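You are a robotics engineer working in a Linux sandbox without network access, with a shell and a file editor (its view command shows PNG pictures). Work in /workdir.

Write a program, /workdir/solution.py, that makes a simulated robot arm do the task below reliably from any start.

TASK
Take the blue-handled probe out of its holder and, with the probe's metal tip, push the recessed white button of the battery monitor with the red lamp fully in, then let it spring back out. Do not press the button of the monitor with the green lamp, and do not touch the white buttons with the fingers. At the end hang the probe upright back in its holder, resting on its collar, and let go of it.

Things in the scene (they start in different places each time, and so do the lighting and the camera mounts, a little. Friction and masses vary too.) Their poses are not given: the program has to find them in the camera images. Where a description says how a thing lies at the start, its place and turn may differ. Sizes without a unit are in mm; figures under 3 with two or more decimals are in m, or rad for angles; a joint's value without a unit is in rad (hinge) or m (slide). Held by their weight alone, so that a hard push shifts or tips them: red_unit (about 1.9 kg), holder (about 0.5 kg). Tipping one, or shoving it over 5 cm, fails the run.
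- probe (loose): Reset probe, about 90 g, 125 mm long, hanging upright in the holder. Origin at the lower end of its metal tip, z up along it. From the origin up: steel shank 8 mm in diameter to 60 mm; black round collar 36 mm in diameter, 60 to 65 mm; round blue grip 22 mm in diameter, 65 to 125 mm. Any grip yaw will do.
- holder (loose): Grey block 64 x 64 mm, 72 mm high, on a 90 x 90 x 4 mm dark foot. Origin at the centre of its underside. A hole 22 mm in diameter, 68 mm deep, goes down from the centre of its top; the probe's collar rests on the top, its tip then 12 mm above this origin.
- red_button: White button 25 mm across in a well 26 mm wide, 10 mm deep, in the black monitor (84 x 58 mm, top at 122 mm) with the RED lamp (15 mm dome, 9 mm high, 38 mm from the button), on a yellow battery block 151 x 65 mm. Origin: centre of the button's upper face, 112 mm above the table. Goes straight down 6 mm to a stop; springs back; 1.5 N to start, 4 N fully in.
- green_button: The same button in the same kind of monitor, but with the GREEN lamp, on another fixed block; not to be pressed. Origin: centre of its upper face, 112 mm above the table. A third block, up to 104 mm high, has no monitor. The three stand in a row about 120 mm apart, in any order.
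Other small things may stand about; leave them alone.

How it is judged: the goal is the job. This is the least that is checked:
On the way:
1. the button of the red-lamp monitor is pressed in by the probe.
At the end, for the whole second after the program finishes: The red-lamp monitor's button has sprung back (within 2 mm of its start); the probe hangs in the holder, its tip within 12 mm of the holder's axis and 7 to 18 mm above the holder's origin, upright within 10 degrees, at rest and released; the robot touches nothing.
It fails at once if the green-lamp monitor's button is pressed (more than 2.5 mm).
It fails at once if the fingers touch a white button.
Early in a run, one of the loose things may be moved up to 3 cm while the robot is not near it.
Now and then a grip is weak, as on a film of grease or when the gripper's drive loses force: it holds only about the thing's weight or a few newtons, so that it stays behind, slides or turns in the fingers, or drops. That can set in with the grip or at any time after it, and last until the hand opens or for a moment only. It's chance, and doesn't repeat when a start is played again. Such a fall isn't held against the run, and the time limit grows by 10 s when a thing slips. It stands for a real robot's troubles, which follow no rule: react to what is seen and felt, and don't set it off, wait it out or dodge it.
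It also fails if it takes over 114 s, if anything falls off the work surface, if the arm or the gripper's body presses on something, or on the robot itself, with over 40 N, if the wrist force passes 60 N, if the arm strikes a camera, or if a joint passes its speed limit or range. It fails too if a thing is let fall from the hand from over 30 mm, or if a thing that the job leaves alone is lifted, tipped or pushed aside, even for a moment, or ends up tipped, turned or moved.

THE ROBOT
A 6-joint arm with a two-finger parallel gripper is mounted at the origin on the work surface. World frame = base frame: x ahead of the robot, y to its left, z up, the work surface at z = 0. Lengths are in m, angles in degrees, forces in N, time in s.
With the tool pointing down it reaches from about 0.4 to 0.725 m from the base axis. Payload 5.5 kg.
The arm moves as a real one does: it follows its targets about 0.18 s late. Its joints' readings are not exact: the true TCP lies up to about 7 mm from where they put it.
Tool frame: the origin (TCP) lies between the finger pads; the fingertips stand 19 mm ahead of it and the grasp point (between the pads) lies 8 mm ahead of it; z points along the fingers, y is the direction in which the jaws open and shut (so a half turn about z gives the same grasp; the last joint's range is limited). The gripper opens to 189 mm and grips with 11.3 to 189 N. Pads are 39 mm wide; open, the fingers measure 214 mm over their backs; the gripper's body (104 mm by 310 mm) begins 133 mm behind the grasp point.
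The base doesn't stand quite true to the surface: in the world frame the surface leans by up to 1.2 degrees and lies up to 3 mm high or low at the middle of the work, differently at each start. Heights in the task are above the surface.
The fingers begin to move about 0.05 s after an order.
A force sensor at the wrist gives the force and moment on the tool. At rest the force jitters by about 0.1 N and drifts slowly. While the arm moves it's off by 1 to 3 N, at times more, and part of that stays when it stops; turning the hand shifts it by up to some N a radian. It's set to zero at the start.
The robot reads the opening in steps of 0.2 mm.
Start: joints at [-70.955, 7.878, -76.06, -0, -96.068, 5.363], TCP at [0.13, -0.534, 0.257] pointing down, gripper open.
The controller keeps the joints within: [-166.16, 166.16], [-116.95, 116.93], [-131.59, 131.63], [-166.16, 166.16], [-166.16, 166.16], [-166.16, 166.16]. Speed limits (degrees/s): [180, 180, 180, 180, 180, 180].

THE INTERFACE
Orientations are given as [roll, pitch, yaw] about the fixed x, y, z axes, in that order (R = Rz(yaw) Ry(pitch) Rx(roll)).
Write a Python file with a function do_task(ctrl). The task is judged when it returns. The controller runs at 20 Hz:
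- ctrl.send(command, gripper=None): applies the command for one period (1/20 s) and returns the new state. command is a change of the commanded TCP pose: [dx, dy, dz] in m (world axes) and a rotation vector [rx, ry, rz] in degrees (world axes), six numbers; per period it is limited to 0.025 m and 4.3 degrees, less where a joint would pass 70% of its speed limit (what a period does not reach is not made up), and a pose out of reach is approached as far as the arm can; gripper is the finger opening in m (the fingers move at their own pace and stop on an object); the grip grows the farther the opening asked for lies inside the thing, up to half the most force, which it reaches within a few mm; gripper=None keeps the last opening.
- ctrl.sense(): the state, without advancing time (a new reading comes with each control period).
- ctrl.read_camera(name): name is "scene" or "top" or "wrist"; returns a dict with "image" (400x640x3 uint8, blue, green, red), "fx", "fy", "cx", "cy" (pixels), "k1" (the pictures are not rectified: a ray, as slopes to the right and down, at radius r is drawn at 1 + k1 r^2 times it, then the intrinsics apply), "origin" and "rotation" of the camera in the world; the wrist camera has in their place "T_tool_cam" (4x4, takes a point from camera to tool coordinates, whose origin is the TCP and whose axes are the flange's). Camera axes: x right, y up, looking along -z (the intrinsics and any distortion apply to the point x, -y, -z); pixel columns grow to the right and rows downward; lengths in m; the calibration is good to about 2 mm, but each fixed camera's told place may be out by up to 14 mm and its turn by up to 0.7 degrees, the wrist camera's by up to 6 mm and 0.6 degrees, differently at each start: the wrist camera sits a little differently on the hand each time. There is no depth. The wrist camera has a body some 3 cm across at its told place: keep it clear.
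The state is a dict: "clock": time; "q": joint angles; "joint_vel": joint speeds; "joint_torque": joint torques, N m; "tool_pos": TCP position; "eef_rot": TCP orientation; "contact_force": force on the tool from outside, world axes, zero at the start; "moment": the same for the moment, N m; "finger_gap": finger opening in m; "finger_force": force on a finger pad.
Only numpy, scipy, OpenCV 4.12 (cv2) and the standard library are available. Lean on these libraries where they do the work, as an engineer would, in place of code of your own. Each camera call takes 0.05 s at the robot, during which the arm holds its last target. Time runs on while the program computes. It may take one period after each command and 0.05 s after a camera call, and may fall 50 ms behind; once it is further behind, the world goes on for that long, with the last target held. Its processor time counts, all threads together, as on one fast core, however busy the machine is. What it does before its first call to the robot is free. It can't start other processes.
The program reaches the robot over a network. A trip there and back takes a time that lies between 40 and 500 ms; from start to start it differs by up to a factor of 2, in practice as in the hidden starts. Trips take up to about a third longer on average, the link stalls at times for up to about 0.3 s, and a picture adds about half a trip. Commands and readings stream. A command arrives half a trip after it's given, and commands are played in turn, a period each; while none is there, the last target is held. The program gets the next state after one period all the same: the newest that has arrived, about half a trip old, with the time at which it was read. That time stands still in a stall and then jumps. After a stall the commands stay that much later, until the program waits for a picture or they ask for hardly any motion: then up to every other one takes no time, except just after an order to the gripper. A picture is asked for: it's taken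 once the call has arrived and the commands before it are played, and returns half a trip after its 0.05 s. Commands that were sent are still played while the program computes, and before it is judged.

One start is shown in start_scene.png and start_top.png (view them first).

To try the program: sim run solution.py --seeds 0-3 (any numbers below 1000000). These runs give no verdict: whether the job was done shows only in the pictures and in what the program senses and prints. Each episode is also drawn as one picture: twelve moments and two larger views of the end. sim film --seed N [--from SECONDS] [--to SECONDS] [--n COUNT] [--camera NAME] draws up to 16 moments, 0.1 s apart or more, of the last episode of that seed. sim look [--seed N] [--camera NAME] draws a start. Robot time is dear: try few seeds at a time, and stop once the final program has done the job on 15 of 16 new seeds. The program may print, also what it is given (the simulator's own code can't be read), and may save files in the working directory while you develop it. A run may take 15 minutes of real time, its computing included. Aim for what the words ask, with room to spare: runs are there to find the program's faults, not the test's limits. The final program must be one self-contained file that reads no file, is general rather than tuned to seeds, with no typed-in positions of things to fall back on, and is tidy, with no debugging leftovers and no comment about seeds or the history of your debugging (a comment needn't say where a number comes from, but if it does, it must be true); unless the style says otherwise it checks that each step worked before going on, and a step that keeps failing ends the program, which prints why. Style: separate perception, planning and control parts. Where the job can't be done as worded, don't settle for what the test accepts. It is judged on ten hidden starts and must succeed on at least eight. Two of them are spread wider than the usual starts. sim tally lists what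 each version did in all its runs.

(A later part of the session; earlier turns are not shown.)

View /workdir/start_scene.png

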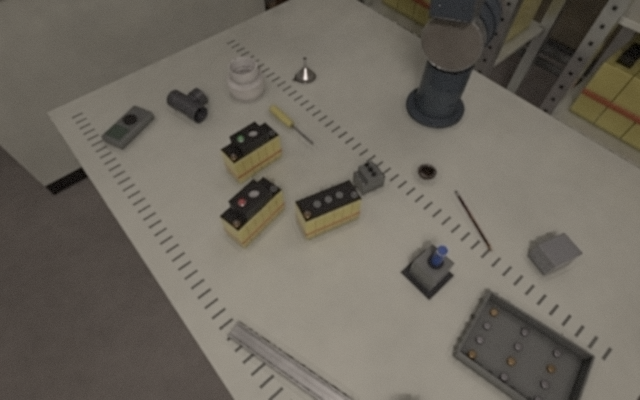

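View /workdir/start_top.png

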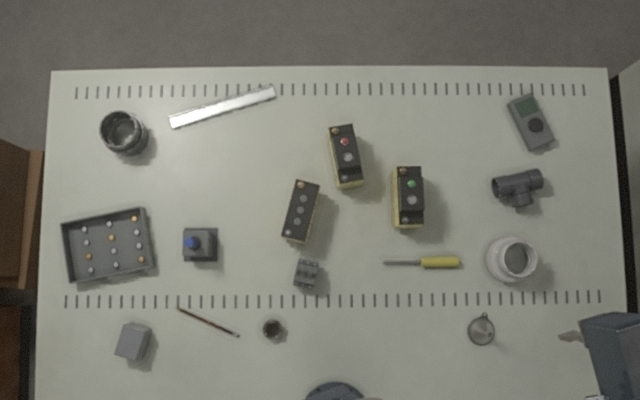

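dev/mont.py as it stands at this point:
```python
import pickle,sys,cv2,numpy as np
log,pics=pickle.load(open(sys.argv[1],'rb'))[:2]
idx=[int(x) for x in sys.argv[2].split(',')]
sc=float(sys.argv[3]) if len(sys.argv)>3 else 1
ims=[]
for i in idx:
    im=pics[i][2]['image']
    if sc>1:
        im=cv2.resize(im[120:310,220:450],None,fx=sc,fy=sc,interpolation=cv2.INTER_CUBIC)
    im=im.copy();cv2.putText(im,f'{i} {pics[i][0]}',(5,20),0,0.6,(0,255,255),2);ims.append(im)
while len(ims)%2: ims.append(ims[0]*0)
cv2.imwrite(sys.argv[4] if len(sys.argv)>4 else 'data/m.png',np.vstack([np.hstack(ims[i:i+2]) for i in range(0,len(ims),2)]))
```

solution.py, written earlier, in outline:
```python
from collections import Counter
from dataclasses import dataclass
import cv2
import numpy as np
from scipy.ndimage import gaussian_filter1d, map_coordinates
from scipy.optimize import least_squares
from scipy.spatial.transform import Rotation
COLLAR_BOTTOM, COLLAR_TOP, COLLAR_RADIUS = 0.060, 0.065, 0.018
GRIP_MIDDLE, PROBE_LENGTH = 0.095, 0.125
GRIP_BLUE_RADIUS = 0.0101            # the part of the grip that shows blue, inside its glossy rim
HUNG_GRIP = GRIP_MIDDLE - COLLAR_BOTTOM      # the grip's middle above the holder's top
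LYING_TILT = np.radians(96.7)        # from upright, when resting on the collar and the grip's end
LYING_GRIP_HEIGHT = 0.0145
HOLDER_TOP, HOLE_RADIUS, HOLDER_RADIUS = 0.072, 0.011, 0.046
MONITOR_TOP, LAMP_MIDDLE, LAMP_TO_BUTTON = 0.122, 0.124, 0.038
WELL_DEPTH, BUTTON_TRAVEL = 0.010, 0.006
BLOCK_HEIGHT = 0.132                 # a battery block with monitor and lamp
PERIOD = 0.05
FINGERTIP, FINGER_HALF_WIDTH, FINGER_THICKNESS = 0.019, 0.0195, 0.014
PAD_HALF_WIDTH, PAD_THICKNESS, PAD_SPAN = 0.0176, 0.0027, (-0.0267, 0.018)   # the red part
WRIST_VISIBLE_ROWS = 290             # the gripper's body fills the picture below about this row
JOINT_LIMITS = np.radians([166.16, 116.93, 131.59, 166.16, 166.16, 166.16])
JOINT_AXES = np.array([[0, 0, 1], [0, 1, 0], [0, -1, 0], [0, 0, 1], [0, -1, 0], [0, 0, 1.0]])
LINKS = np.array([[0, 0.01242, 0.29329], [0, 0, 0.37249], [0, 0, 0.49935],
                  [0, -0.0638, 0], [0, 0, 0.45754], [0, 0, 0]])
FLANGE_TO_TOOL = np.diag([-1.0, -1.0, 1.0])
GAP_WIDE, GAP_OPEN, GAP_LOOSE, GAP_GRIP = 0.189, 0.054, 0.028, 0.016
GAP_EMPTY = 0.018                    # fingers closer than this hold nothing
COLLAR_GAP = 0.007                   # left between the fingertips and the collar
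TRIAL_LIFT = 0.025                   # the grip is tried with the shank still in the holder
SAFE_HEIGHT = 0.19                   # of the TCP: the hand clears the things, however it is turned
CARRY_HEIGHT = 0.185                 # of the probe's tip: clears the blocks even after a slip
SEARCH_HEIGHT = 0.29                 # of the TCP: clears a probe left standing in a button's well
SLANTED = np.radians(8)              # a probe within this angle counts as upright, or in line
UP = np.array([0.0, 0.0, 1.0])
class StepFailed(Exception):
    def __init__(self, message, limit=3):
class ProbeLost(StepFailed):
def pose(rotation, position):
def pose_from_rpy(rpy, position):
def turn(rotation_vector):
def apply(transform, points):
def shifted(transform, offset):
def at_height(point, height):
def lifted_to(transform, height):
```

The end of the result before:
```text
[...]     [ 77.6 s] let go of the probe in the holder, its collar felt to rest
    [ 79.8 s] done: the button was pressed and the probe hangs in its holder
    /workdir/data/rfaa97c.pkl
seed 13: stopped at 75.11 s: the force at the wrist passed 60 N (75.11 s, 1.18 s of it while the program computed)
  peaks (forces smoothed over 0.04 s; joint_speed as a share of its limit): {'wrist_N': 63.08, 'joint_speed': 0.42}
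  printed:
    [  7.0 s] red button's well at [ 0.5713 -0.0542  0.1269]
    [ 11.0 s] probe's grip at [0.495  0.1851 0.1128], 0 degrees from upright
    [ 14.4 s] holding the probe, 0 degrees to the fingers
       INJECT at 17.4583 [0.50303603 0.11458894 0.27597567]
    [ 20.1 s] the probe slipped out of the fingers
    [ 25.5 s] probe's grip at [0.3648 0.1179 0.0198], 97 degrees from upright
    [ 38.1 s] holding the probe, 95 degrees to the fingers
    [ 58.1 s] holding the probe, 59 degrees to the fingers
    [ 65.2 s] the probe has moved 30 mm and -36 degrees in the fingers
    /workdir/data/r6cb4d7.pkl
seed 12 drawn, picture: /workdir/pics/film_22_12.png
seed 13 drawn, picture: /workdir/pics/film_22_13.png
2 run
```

```bash
cd /workdir; cat > dev/lg.py <<'E'
import pickle,numpy as np,sys
np.set_printoptions(suppress=True,linewidth=200)
log,pics,m=pickle.load(open(sys.argv[1],'rb'));print([(i,p[0],p[1][0]) for i,p in enumerate(pics)])
k=max(range(len(log)),key=lambda k:np.linalg.norm(log[k][2]['contact_force']))
a,b,st=(float(sys.argv[2]),float(sys.argv[3]),int(sys.argv[4])) if len(sys.argv)>2 else (log[k][2]['clock']-2,log[k][2]['clock']+.5,3)
for p,g,s in log[::st]:
    t=s['clock']
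    if a<t<b: print('%.2f'%t,(p*1e3).round(1),((s['tool_pos'])*1e3).round(1),s['q'].round(0),s['contact_force'].round(1),s['finger_gap'])
E
python3 dev/lg.py data/ra44283.pkl 88 93 5; python3 dev/lg.py data/ra44283.pkl 24 34 8;python3 dev/lg.py data/rfaa97c.pkl; python3 dev/lg.py data/r6cb4d7.pkl 58 76 10; sim film --seed 11 --from 87.5 --to 92.5 --n 8; python3 dev/mont.py data/r6cb4d7.pkl 13,14,15,16; python3 dev/mont.py data/rfaa97c.pkl 9,10,11,12 1 data/m2.png
```

View /workdir/data/m.png

View /workdir/data/m2.png

View /workdir/pics/film_20_11.png

```text
[(0, '0.6', 't'), (1, '1.1', 's'), (2, '4.1', 'w'), (3, '5.9', 'w'), (4, '7.7', 'w'), (5, '9.4', 'w'), (6, '12.6', 'w'), (7, '14.1', 'w'), (8, '17.4', 'w'), (9, '37.3', 'w'), (10, '44.2', 'w'), (11, '53.4', 'w'), (12, '55.6', 'w'), (13, '56.7', 'w'), (14, '58.3', 'w'), (15, '61.3', 'w'), (16, '68.4', 'w'), (17, '82.5', 'w'), (18, '87.8', 'w')]
88.22 [526.6 331.9  46.3] [527.4 332.5  31. ] [  59.   10. -115.  -42.  -55.  102.] [-2.   1.7  7.7] 0.02077
88.46 [526.6 331.9  86.1] [527.4 332.5  31. ] [  59.   10. -115.  -42.  -55.  102.] [-1.9  1.9  7.8] 0.02077
88.71 [526.6 331.9 133.6] [527.1 329.6  35.4] [  60.   10. -115.  -42.  -56.  102.] [ 1.1  1.8 -1.5] 0.02077
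88.92 [526.6 331.9 173.3] [526.2 329.2  61.6] [  60.    8. -114.  -41.  -58.  100.] [-0.2  1.7 -0.3] 0.02077
89.16 [526.5 331.9 190. ] [526.9 331.2 106.4] [  60.    5. -111.  -39.  -63.   97.] [ 0.4  0.  -0.1] 0.02077
89.42 [526.  327.5 192. ] [526.7 331.7 154.3] [  60.    2. -108.  -37.  -67.   92.] [-0.9  0.8  0.5] 0.02077
89.69 [524.3 315.5 197.7] [525.8 333.4 185. ] [  60.    1. -105.  -36.  -70.   90.] [-0.7  0.6  0.8] 0.02077
89.95 [521.7 297.4 206.2] [526.  330.4 193.1] [  60.    1. -104.  -36.  -72.   88.] [-1.4  0.9  0.2] 0.02077
90.16 [518.5 275.1 216.8] [525.4 321.7 195.5] [  60.    3. -102.  -36.  -74.   84.] [-0.2  0.8 -0.2] 0.02077
90.40 [514.9 250.1 228.6] [523.2 306.8 201.1] [ 60.   7. -98. -36. -80.  75.] [-1.3  1.4  0. ] 0.02077
90.71 [511.2 224.1 240.9] [518.1 284.2 212.5] [ 60.  13. -90. -36. -89.  59.] [-1.   2.9  0.3] 0.02077
90.88 [507.6 198.7 252.9] [515.7 267.8 220.4] [ 59.  18. -85. -36. -94.  48.] [-1.2  3.1  0.2] 0.02077
91.19 [504.3 175.7 263.8] [510.8 236.7 234.7] [  57.   26.  -75.  -36. -105.   26.] [-0.8  3.8 -1.8] 0.02077
91.47 [501.6 156.7 272.8] [507.1 208.5 248.1] [  54.   34.  -66.  -36. -114.    6.] [ 1.9  5.7 -1. ] 0.02077
91.70 [499.7 143.3 279.1] [504.1 186.1 258.8] [  51.   41.  -59.  -37. -120.  -10.] [ 1.7  2.4 -2.9] 0.02077
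91.90 [498.8 137.3 281.9] [501.9 169.2 266.9] [  49.   45.  -53.  -37. -125.  -22.] [-0.1  2.8 -2.7] 0.02077
92.22 [498.8 137.1 282. ] [499.1 148.7 276.5] [  46.   51.  -46.  -39. -131.  -38.] [ 0.7  3.9 -3.2] 0.02077
[(0, '0.6', 't'), (1, '1.1', 's'), (2, '4.1', 'w'), (3, '5.9', 'w'), (4, '7.7', 'w'), (5, '9.4', 'w'), (6, '12.6', 'w'), (7, '14.1', 'w'), (8, '17.4', 'w'), (9, '37.3', 'w'), (10, '44.2', 'w'), (11, '53.4', 'w'), (12, '55.6', 'w'), (13, '56.7', 'w'), (14, '58.3', 'w'), (15, '61.3', 'w'), (16, '68.4', 'w'), (17, '82.5', 'w'), (18, '87.8', 'w')]
24.27 [ 491.7 -100.   200.9] [ 491.7 -100.4  204.6] [ -6.   0. -90.   0. -90.   6.] [ 0.9  0.3 -0.7] 0.02077
24.63 [ 491.7 -100.   199.2] [ 491.7 -100.4  202.3] [ -6.   0. -90.   0. -90.   6.] [0.5 0.3 1.6] 0.02077
25.00 [ 491.7 -100.   198.9] [ 491.7 -100.3  200.3] [ -6.   0. -91.   0. -89.   6.] [0.8 0.3 0. ] 0.02356
25.36 [ 491.7 -100.   198.5] [ 491.7 -100.4  199.7] [ -6.   0. -91.   0. -89.   6.] [ 1.1 -0.1 -0.1] 0.02356
25.87 [ 491.7 -100.   198.2] [ 491.8 -100.1  199.3] [ -6.   0. -91.   0. -89.   6.] [1.3 0.  0.4] 0.02356
26.25 [ 491.7 -100.   197.9] [ 491.8 -100.1  199. ] [ -6.   0. -91.   0. -89.   6.] [0.8 0.1 0.4] 0.02356
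26.65 [ 491.7 -100.   197.6] [ 491.8 -100.1  198.5] [ -6.   0. -91.   0. -89.   6.] [1.2 0.1 0.2] 0.02356
27.07 [ 491.7 -100.   197. ] [ 491.4 -100.   197.9] [ -6.   0. -91.   0. -89.   6.] [1.3 0.1 0.1] 0.02356
27.48 [ 491.7 -100.   196.7] [ 491.7 -100.1  197.6] [ -6.   0. -91.   0. -89.   6.] [1.1 0.3 0.1] 0.02356
27.77 [ 491.7 -100.   196.3] [ 491.7 -100.1  197.2] [ -6.   0. -91.   0. -89.   6.] [1.  0.3 0.2] 0.02356
28.22 [ 491.7 -100.   195.2] [ 491.7 -100.1  196.9] [ -6.   0. -91.   0. -89.   6.] [1.3 0.2 0.3] 0.02356
28.66 [ 491.7 -100.   194.8] [ 491.7 -100.1  195.9] [ -6.   0. -91.   0. -89.   6.] [ 1.   0.5 -0. ] 0.02356
29.07 [ 491.7 -100.   193.9] [ 491.7 -100.1  195.5] [ -6.   0. -91.   0. -89.   6.] [1.1 0.4 0.4] 0.02356
29.43 [ 491.7 -100.   193.1] [ 491.7 -100.1  194.6] [ -6.   0. -91.   0. -89.   6.] [0.9 0.2 0.3] 0.02356
29.82 [ 491.7 -100.   192.4] [ 491.8 -100.1  194. ] [ -6.   0. -91.   0. -89.   6.] [1.1 0.3 0.6] 0.02356
30.25 [ 491.7 -100.   191.4] [ 491.7 -100.1  192.9] [ -6.   0. -91.   0. -89.   6.] [0.9 0.3 0.3] 0.02356
30.66 [ 491.7 -100.   190.5] [ 491.7 -100.1  192. ] [ -6.   0. -91.   0. -88.   6.] [1.1 0.3 0.5] 0.02356
31.06 [ 491.7 -100.   189.7] [ 491.7 -100.1  191.2] [ -6.   0. -92.   0. -88.   6.] [1.1 0.4 0.4] 0.02356
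31.47 [ 491.7 -100.   188.9] [ 491.7 -100.1  190.5] [ -6.   0. -92.   0. -88.   6.] [1.1 0.5 0.4] 0.02356
31.86 [ 491.7 -100.   188.1] [ 491.7 -100.1  189.7] [ -6.   0. -92.   0. -88.   6.] [1.2 0.4 0.3] 0.02356
32.22 [ 491.7 -100.   187.5] [ 491.7 -100.2  189. ] [ -6.   0. -92.   0. -88.   6.] [1.1 0.3 0.2] 0.02356
32.61 [ 491.7 -100.   186.7] [ 491.7 -100.3  188.3] [ -6.   0. -92.   0. -88.   6.] [1.1 0.2 0.4] 0.02356
33.02 [ 491.7 -100.   185.6] [ 491.7 -100.3  187.2] [ -6.   0. -92.   0. -88.   6.] [1.1 0.3 0.4] 0.02356
33.46 [ 491.7 -100.   184.7] [ 491.7 -100.3  186.2] [ -6.   0. -92.   0. -88.   6.] [1.  0.5 0.1] 0.02356
33.81 [ 491.7 -100.   184.1] [ 491.7 -100.3  185.6] [ -6.   0. -92.   0. -88.   6.] [ 0.9  0.3 -0.1] 0.02356
[(0, '0.5', 't'), (1, '1.1', 's'), (2, '4.5', 'w'), (3, '6.3', 'w'), (4, '7.8', 'w'), (5, '9.4', 'w'), (6, '12.7', 'w'), (7, '14.1', 'w'), (8, '17.2', 'w'), (9, '18.9', 'w'), (10, '20.4', 'w'), (11, '22.1', 'w'), (12, '26.3', 'w'), (13, '29.8', 'w'), (14, '34.3', 'w'), (15, '41.3', 'w'), (16, '49.0', 'w'), (17, '52.2', 'w'), (18, '53.7', 'w'), (19, '56.8', 'w'), (20, '68.8', 'w'), (21, '74.2', 'w'), (22, '79.8', 'w')]
26.71 [527.4  76.   98. ] [525.7  74.3 113.5] [ 42.  33. -83. -34. -99. 137.] [-0.3 -0.2  0.4] 0.05394
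26.82 [527.4  76.   96.8] [525.7  74.3 113.5] [ 42.  33. -83. -34. -99. 137.] [-0.3  0.   0.9] 0.05394
27.00 [527.4  76.   93.6] [526.   74.9 108.4] [ 42.  33. -83. -34. -98. 137.] [0.5 0.  1. ] 0.05394
27.18 [527.4  76.   89. ] [526.   76.1  99.5] [ 42.  33. -84. -34. -97. 138.] [-0.6  0.5  0.1] 0.05394
27.32 [527.4  76.   83.4] [526.1  76.4  96.9] [ 42.  34. -84. -34. -97. 138.] [-0.1 -0.1  0.2] 0.05394
27.48 [527.4  76.   77.6] [526.7  76.2  94.3] [ 42.  34. -84. -34. -97. 138.] [-0.3  0.3  0.6] 0.05394
27.62 [527.4  76.   72.1] [527.   76.1  90.6] [ 42.  34. -84. -34. -96. 139.] [-1.   0.3 -0.1] 0.05394
27.73 [527.4  76.   67.4] [527.2  76.   87. ] [ 42.  34. -85. -34. -96. 139.] [-0.7  0.3  0.2] 0.05394
27.88 [527.4  76.   64.2] [527.4  75.9  81.2] [ 42.  35. -85. -34. -96. 139.] [-1.4 -0.7  0.3] 0.05394
28.07 [527.4  76.   63. ] [527.6  75.7  74.5] [ 42.  35. -85. -34. -95. 140.] [-0.1 -0.   8. ] 0.05394
28.22 [527.4  76.   63. ] [528.1  75.3  71.6] [ 42.  35. -85. -35. -95. 140.] [ 2.  -1.5 13.6] 0.054095
28.36 [527.4  76.   63. ] [528.5  74.9  70.1] [ 42.  36. -85. -35. -95. 140.] [ 1.2  5.3 42.2] 0.05425
28.47 [527.4  76.   63. ] [528.6  74.8  69.8] [ 42.  36. -85. -35. -95. 140.] [-0.1  7.3 51.6] 0.05425
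28.67 [527.4  76.   63. ] [528.6  74.7  69.6] [ 42.  36. -85. -35. -95. 140.] [-0.2  4.  47.5] 0.05394
28.81 [527.4  76.   63. ] [529.2  75.   67.4] [ 42.  36. -85. -35. -94. 140.] [ 2.9 -4.1 23.5] 0.042935
28.94 [527.4  76.   63. ] [529.5  75.3  65.9] [ 42.  36. -85. -35. -94. 140.] [ 0.5 -0.4  8.7] 0.029605
[(0, '0.6', 't'), (1, '1.3', 's'), (2, '5.0', 'w'), (3, '7.0', 'w'), (4, '9.0', 'w'), (5, '11.0', 'w'), (6, '14.4', 'w'), (7, '15.9', 'w'), (8, '19.4', 'w'), (9, '21.5', 'w'), (10, '23.6', 'w'), (11, '25.5', 'w'), (12, '28.5', 'w'), (13, '38.1', 'w'), (14, '52.5', 'w'), (15, '58.1', 'w'), (16, '63.3', 'w'), (17, '65.2', 'w'), (18, '73.7', 'w')]
58.40 [525.5 362.5  44.2] [525.8 362.6  37.9] [  63.   12. -114.  -46.  -56.  106.] [-0.4 -1.5  0.2] 0.020615
58.90 [525.4 362.4 128.4] [525.4 363.1  38.2] [  63.   12. -114.  -46.  -56.  106.] [-0.5 -0.1 -4.1] 0.020615
59.39 [525.4 362.4 190. ] [525.8 362.1 105.5] [  64.    7. -111.  -43.  -62.  100.] [-0.9 -0.5 -2.9] 0.020615
59.85 [527.  349.4 197.5] [525.  363.4 180.6] [  64.    3. -105.  -40.  -69.   93.] [-1.1 -2.3  0.7] 0.020615
60.38 [531.  317.2 216.1] [525.4 355.9 194.5] [  64.    4. -102.  -39.  -72.   87.] [-0.4 -1.1 -0.8] 0.020615
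60.88 [536.  276.1 239.8] [527.3 330.1 208. ] [ 64.  12. -94. -39. -82.  65.] [ 0.9 -0.8 -1.7] 0.020615
61.37 [540.9 236.7 262.6] [531.4 296.1 227.8] [ 62.  22. -82. -40. -95.  35.] [0.4 1.1 1.1] 0.020615
61.85 [544.3 209.2 278.5] [536.3 259.7 249.3] [  58.   34.  -67.  -40. -108.    1.] [ 2.7  0.7 -1.6] 0.020615
62.40 [545.  202.5 282.3] [541.5 221.5 271.5] [  53.   48.  -49.  -43. -122.  -36.] [ 3.   2.4 -0.6] 0.020615
63.60 [519.1 202.5 282.3] [545.  202.4 282.7] [  50.   55.  -39.  -45. -128.  -55.] [ 3.2  1.6 -1.5] 0.020615
64.12 [445.  202.5 282.3] [535.6 200.1 285.1] [  50.   53.  -42.  -44. -128.  -54.] [ 4.7  1.1 -0.8] 0.020615
65.45 [447.6 201.  280.8] [445.1 202.3 282.8] [  56.   41.  -60.  -37. -127.  -43.] [ 3.3  1.5 -1. ] 0.020615
65.97 [492.1 179.9 257.7] [445.2 203.  282. ] [  56.   41.  -60.  -37. -127.  -43.] [ 2.2  3.7 -2.3] 0.020615
66.47 [497.5 177.5 216.7] [480.9 185.3 263.4] [  46.   26.  -66.  -24. -114.  -49.] [3.3 1.6 0.7] 0.020615
66.97 [497.5 177.5 183.7] [497.3 178.2 234.4] [  40.   18.  -74.  -18. -103.  -52.] [ 3.7 -0.7 -1.1] 0.020615
67.41 [497.5 177.5 171.2] [497.6 177.5 198.5] [ 40.  17. -78. -18. -99. -50.] [ 3.1  0.6 -0.7] 0.020615
67.94 [497.5 177.5 171.2] [497.5 177.4 172.3] [ 40.  18. -81. -18. -97. -49.] [ 3.1  0.1 -0.8] 0.020615
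68.47 [497.5 177.5 169.7] [497.5 177.4 171.6] [ 40.  18. -81. -18. -97. -49.] [ 3.2 -0.1 -0.6] 0.020615
68.96 [497.5 177.5 168.8] [497.5 177.4 171.1] [ 40.  18. -81. -18. -97. -49.] [ 3.5  0.3 -0.5] 0.020615
69.45 [497.5 177.5 166.9] [497.6 177.3 169.4] [ 40.  18. -81. -18. -96. -49.] [ 3.3  0.1 -0.5] 0.020615
69.94 [497.5 177.5 165. ] [497.3 177.5 167.4] [ 40.  18. -81. -18. -96. -49.] [ 3.5  0.3 -0.5] 0.020615
70.41 [497.5 177.5 164.4] [497.4 177.6 166.7] [ 40.  18. -81. -18. -96. -49.] [3.4 0.5 0. ] 0.020615
70.95 [497.5 177.5 162.6] [497.4 177.5 165. ] [ 40.  18. -81. -18. -96. -49.] [3.6 1.1 0.8] 0.020615
71.47 [497.5 177.5 160.7] [497.4 177.5 163. ] [ 40.  18. -82. -18. -96. -49.] [3.5 1.6 0.9] 0.020615
71.93 [497.5 177.5 159.3] [497.4 177.4 161.6] [ 40.  18. -82. -18. -96. -49.] [3.4 1.2 1.1] 0.020615
72.43 [497.5 177.5 158.6] [497.5 177.4 160.3] [ 40.  18. -82. -18. -95. -49.] [3.3 1.5 1.1] 0.020615
72.96 [497.5 177.5 158.5] [497.5 177.4 159.1] [ 40.  18. -82. -18. -95. -49.] [3.5 1.4 0.9] 0.020615
74.21 [497.5 177.5 132.4] [497.5 177.4 158.9] [ 40.  18. -82. -18. -95. -49.] [3.2 1.4 0.9] 0.020615
74.72 [497.5 177.5 110.1] [497.6 177.  147.3] [ 40.  18. -83. -18. -94. -49.] [3.1 1.4 2. ] 0.020615
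picture: /workdir/pics/part_2_11.png
```

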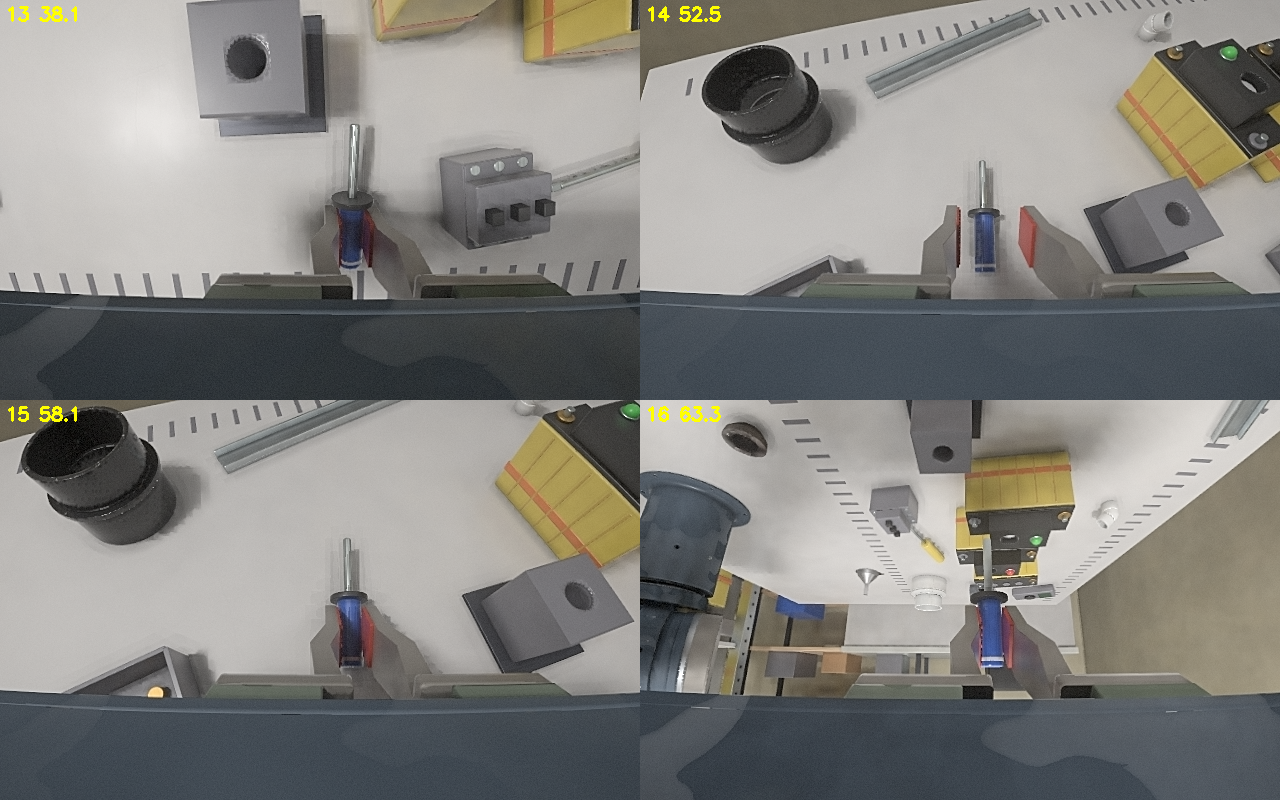

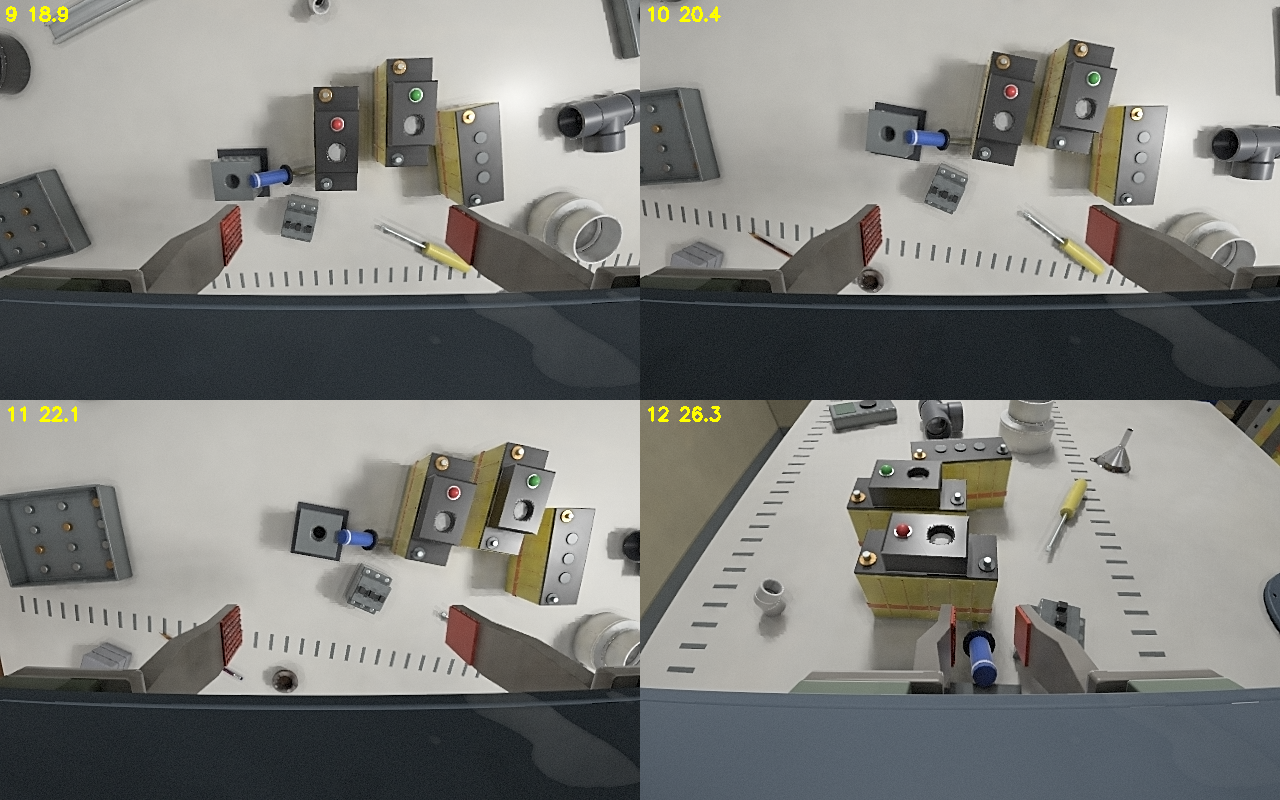

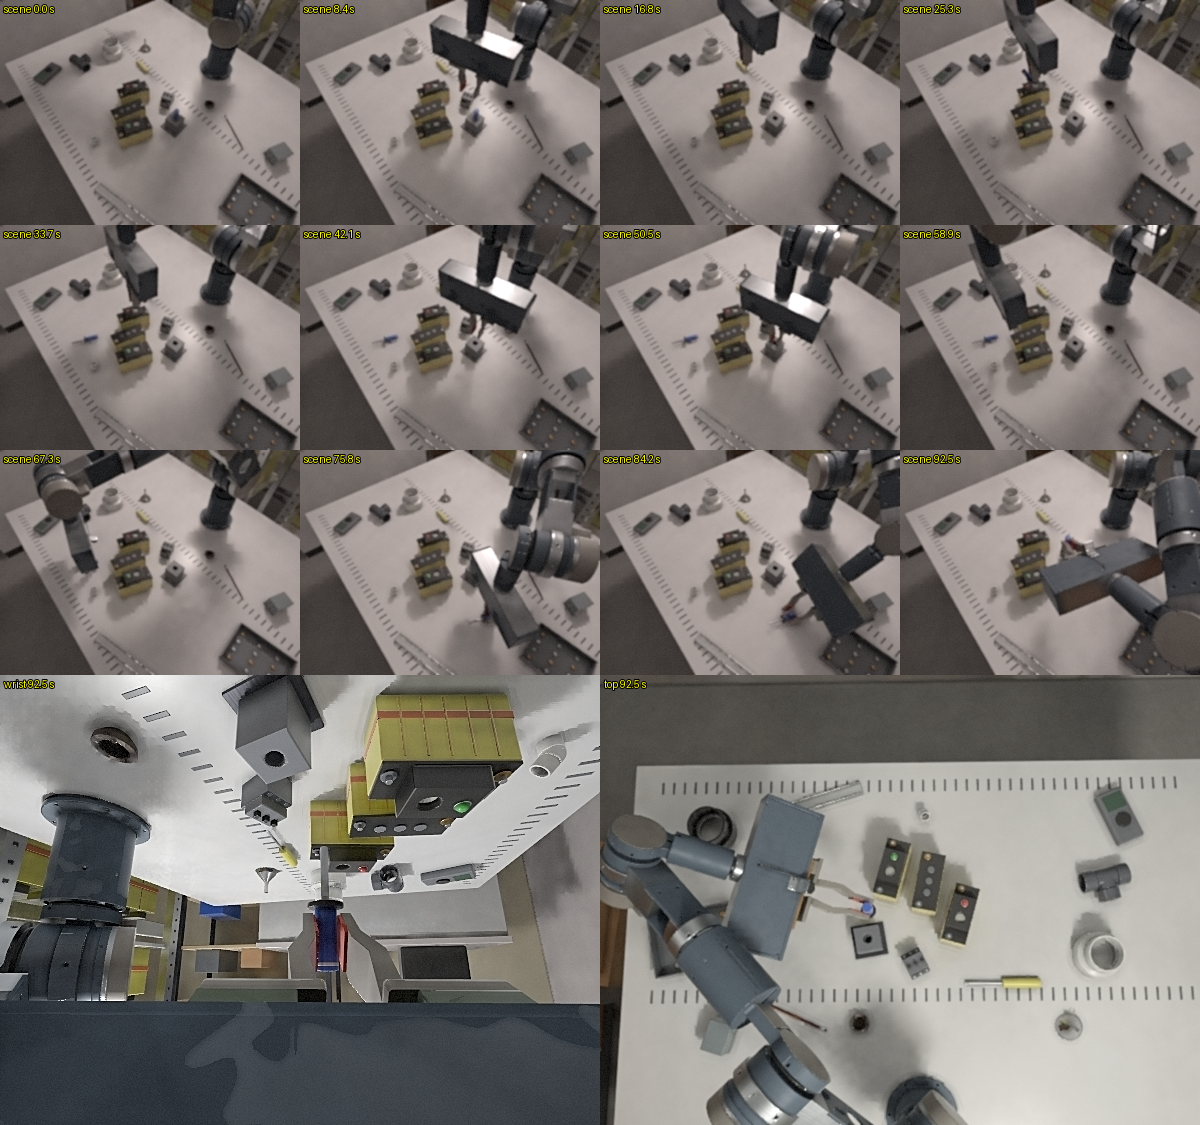

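```bash
cd /workdir; cat > dev/t11.py <<'E'
import sys,pickle,time,glob;sys.path.insert(0,'/workdir')
import solution as S
from solution import *
np.set_printoptions(suppress=True,linewidth=200,precision=2)
fo=S.fit_outlines
def fo2(*a):
    r=fo(*a);print('     ',r[0]*[1e3,1e3,57.3],r[1]);return r
S.fit_outlines=fo2
log,pics,m=pickle.load(open('data/r6cb4d7.pkl','rb'));h=planned_hold(np.radians(60));ims=[[],[]]
for i in (15,16,17,18):
    v=View(pics[i][2],pics[i][3]);v.correct_mount(m);print(i);r=measure_hold(v,h,Job.FREE_HOLD)
    if i==15: h=r
    B=np.s_[140:290,290:410];im=cv2.resize(pics[i][2]['image'][B],None,fx=3,fy=3)
    if r is not None:
      for p in hull_of(grip_pixels(v,probe_in_tool(r),v.mount)): cv2.circle(im,tuple(((p-[290,140]+.5)*3).astype(int)),1,(0,255,0))
    ims[0].append(im);ims[1].append(cv2.resize(cv2.applyColorMap(np.clip(v.blue[B]*700+70,0,255).astype(np.uint8),cv2.COLORMAP_TURBO),None,fx=3,fy=3))
cv2.imwrite('data/m.png',np.vstack([np.hstack(r) for r in ims]))
E
python3 dev/t11.py
```

View /workdir/data/m.png

```text
15
      [-6.78 16.37 56.56] 0.546875
      [-6.77 16.36 56.64] 0.546875
      [-6.78 16.33 56.52] 0.546875
16
      [-7.34 15.6  61.4 ] 0.640625
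      [  6.1  -10.9   19.92] 0.671875
      [  3.13 -25.9   55.56] 0.53125
17
      [-7.22 15.26 61.39] 0.640625
      [  6.02 -10.54  20.43] 0.65625
      [  2.78 -23.79  56.75] 0.53125
18
      [-6.65 14.9  60.21] 0.578125
      [-6.58 14.99 63.23] 0.578125
      [-6.65 15.07 59.62] 0.578125
```

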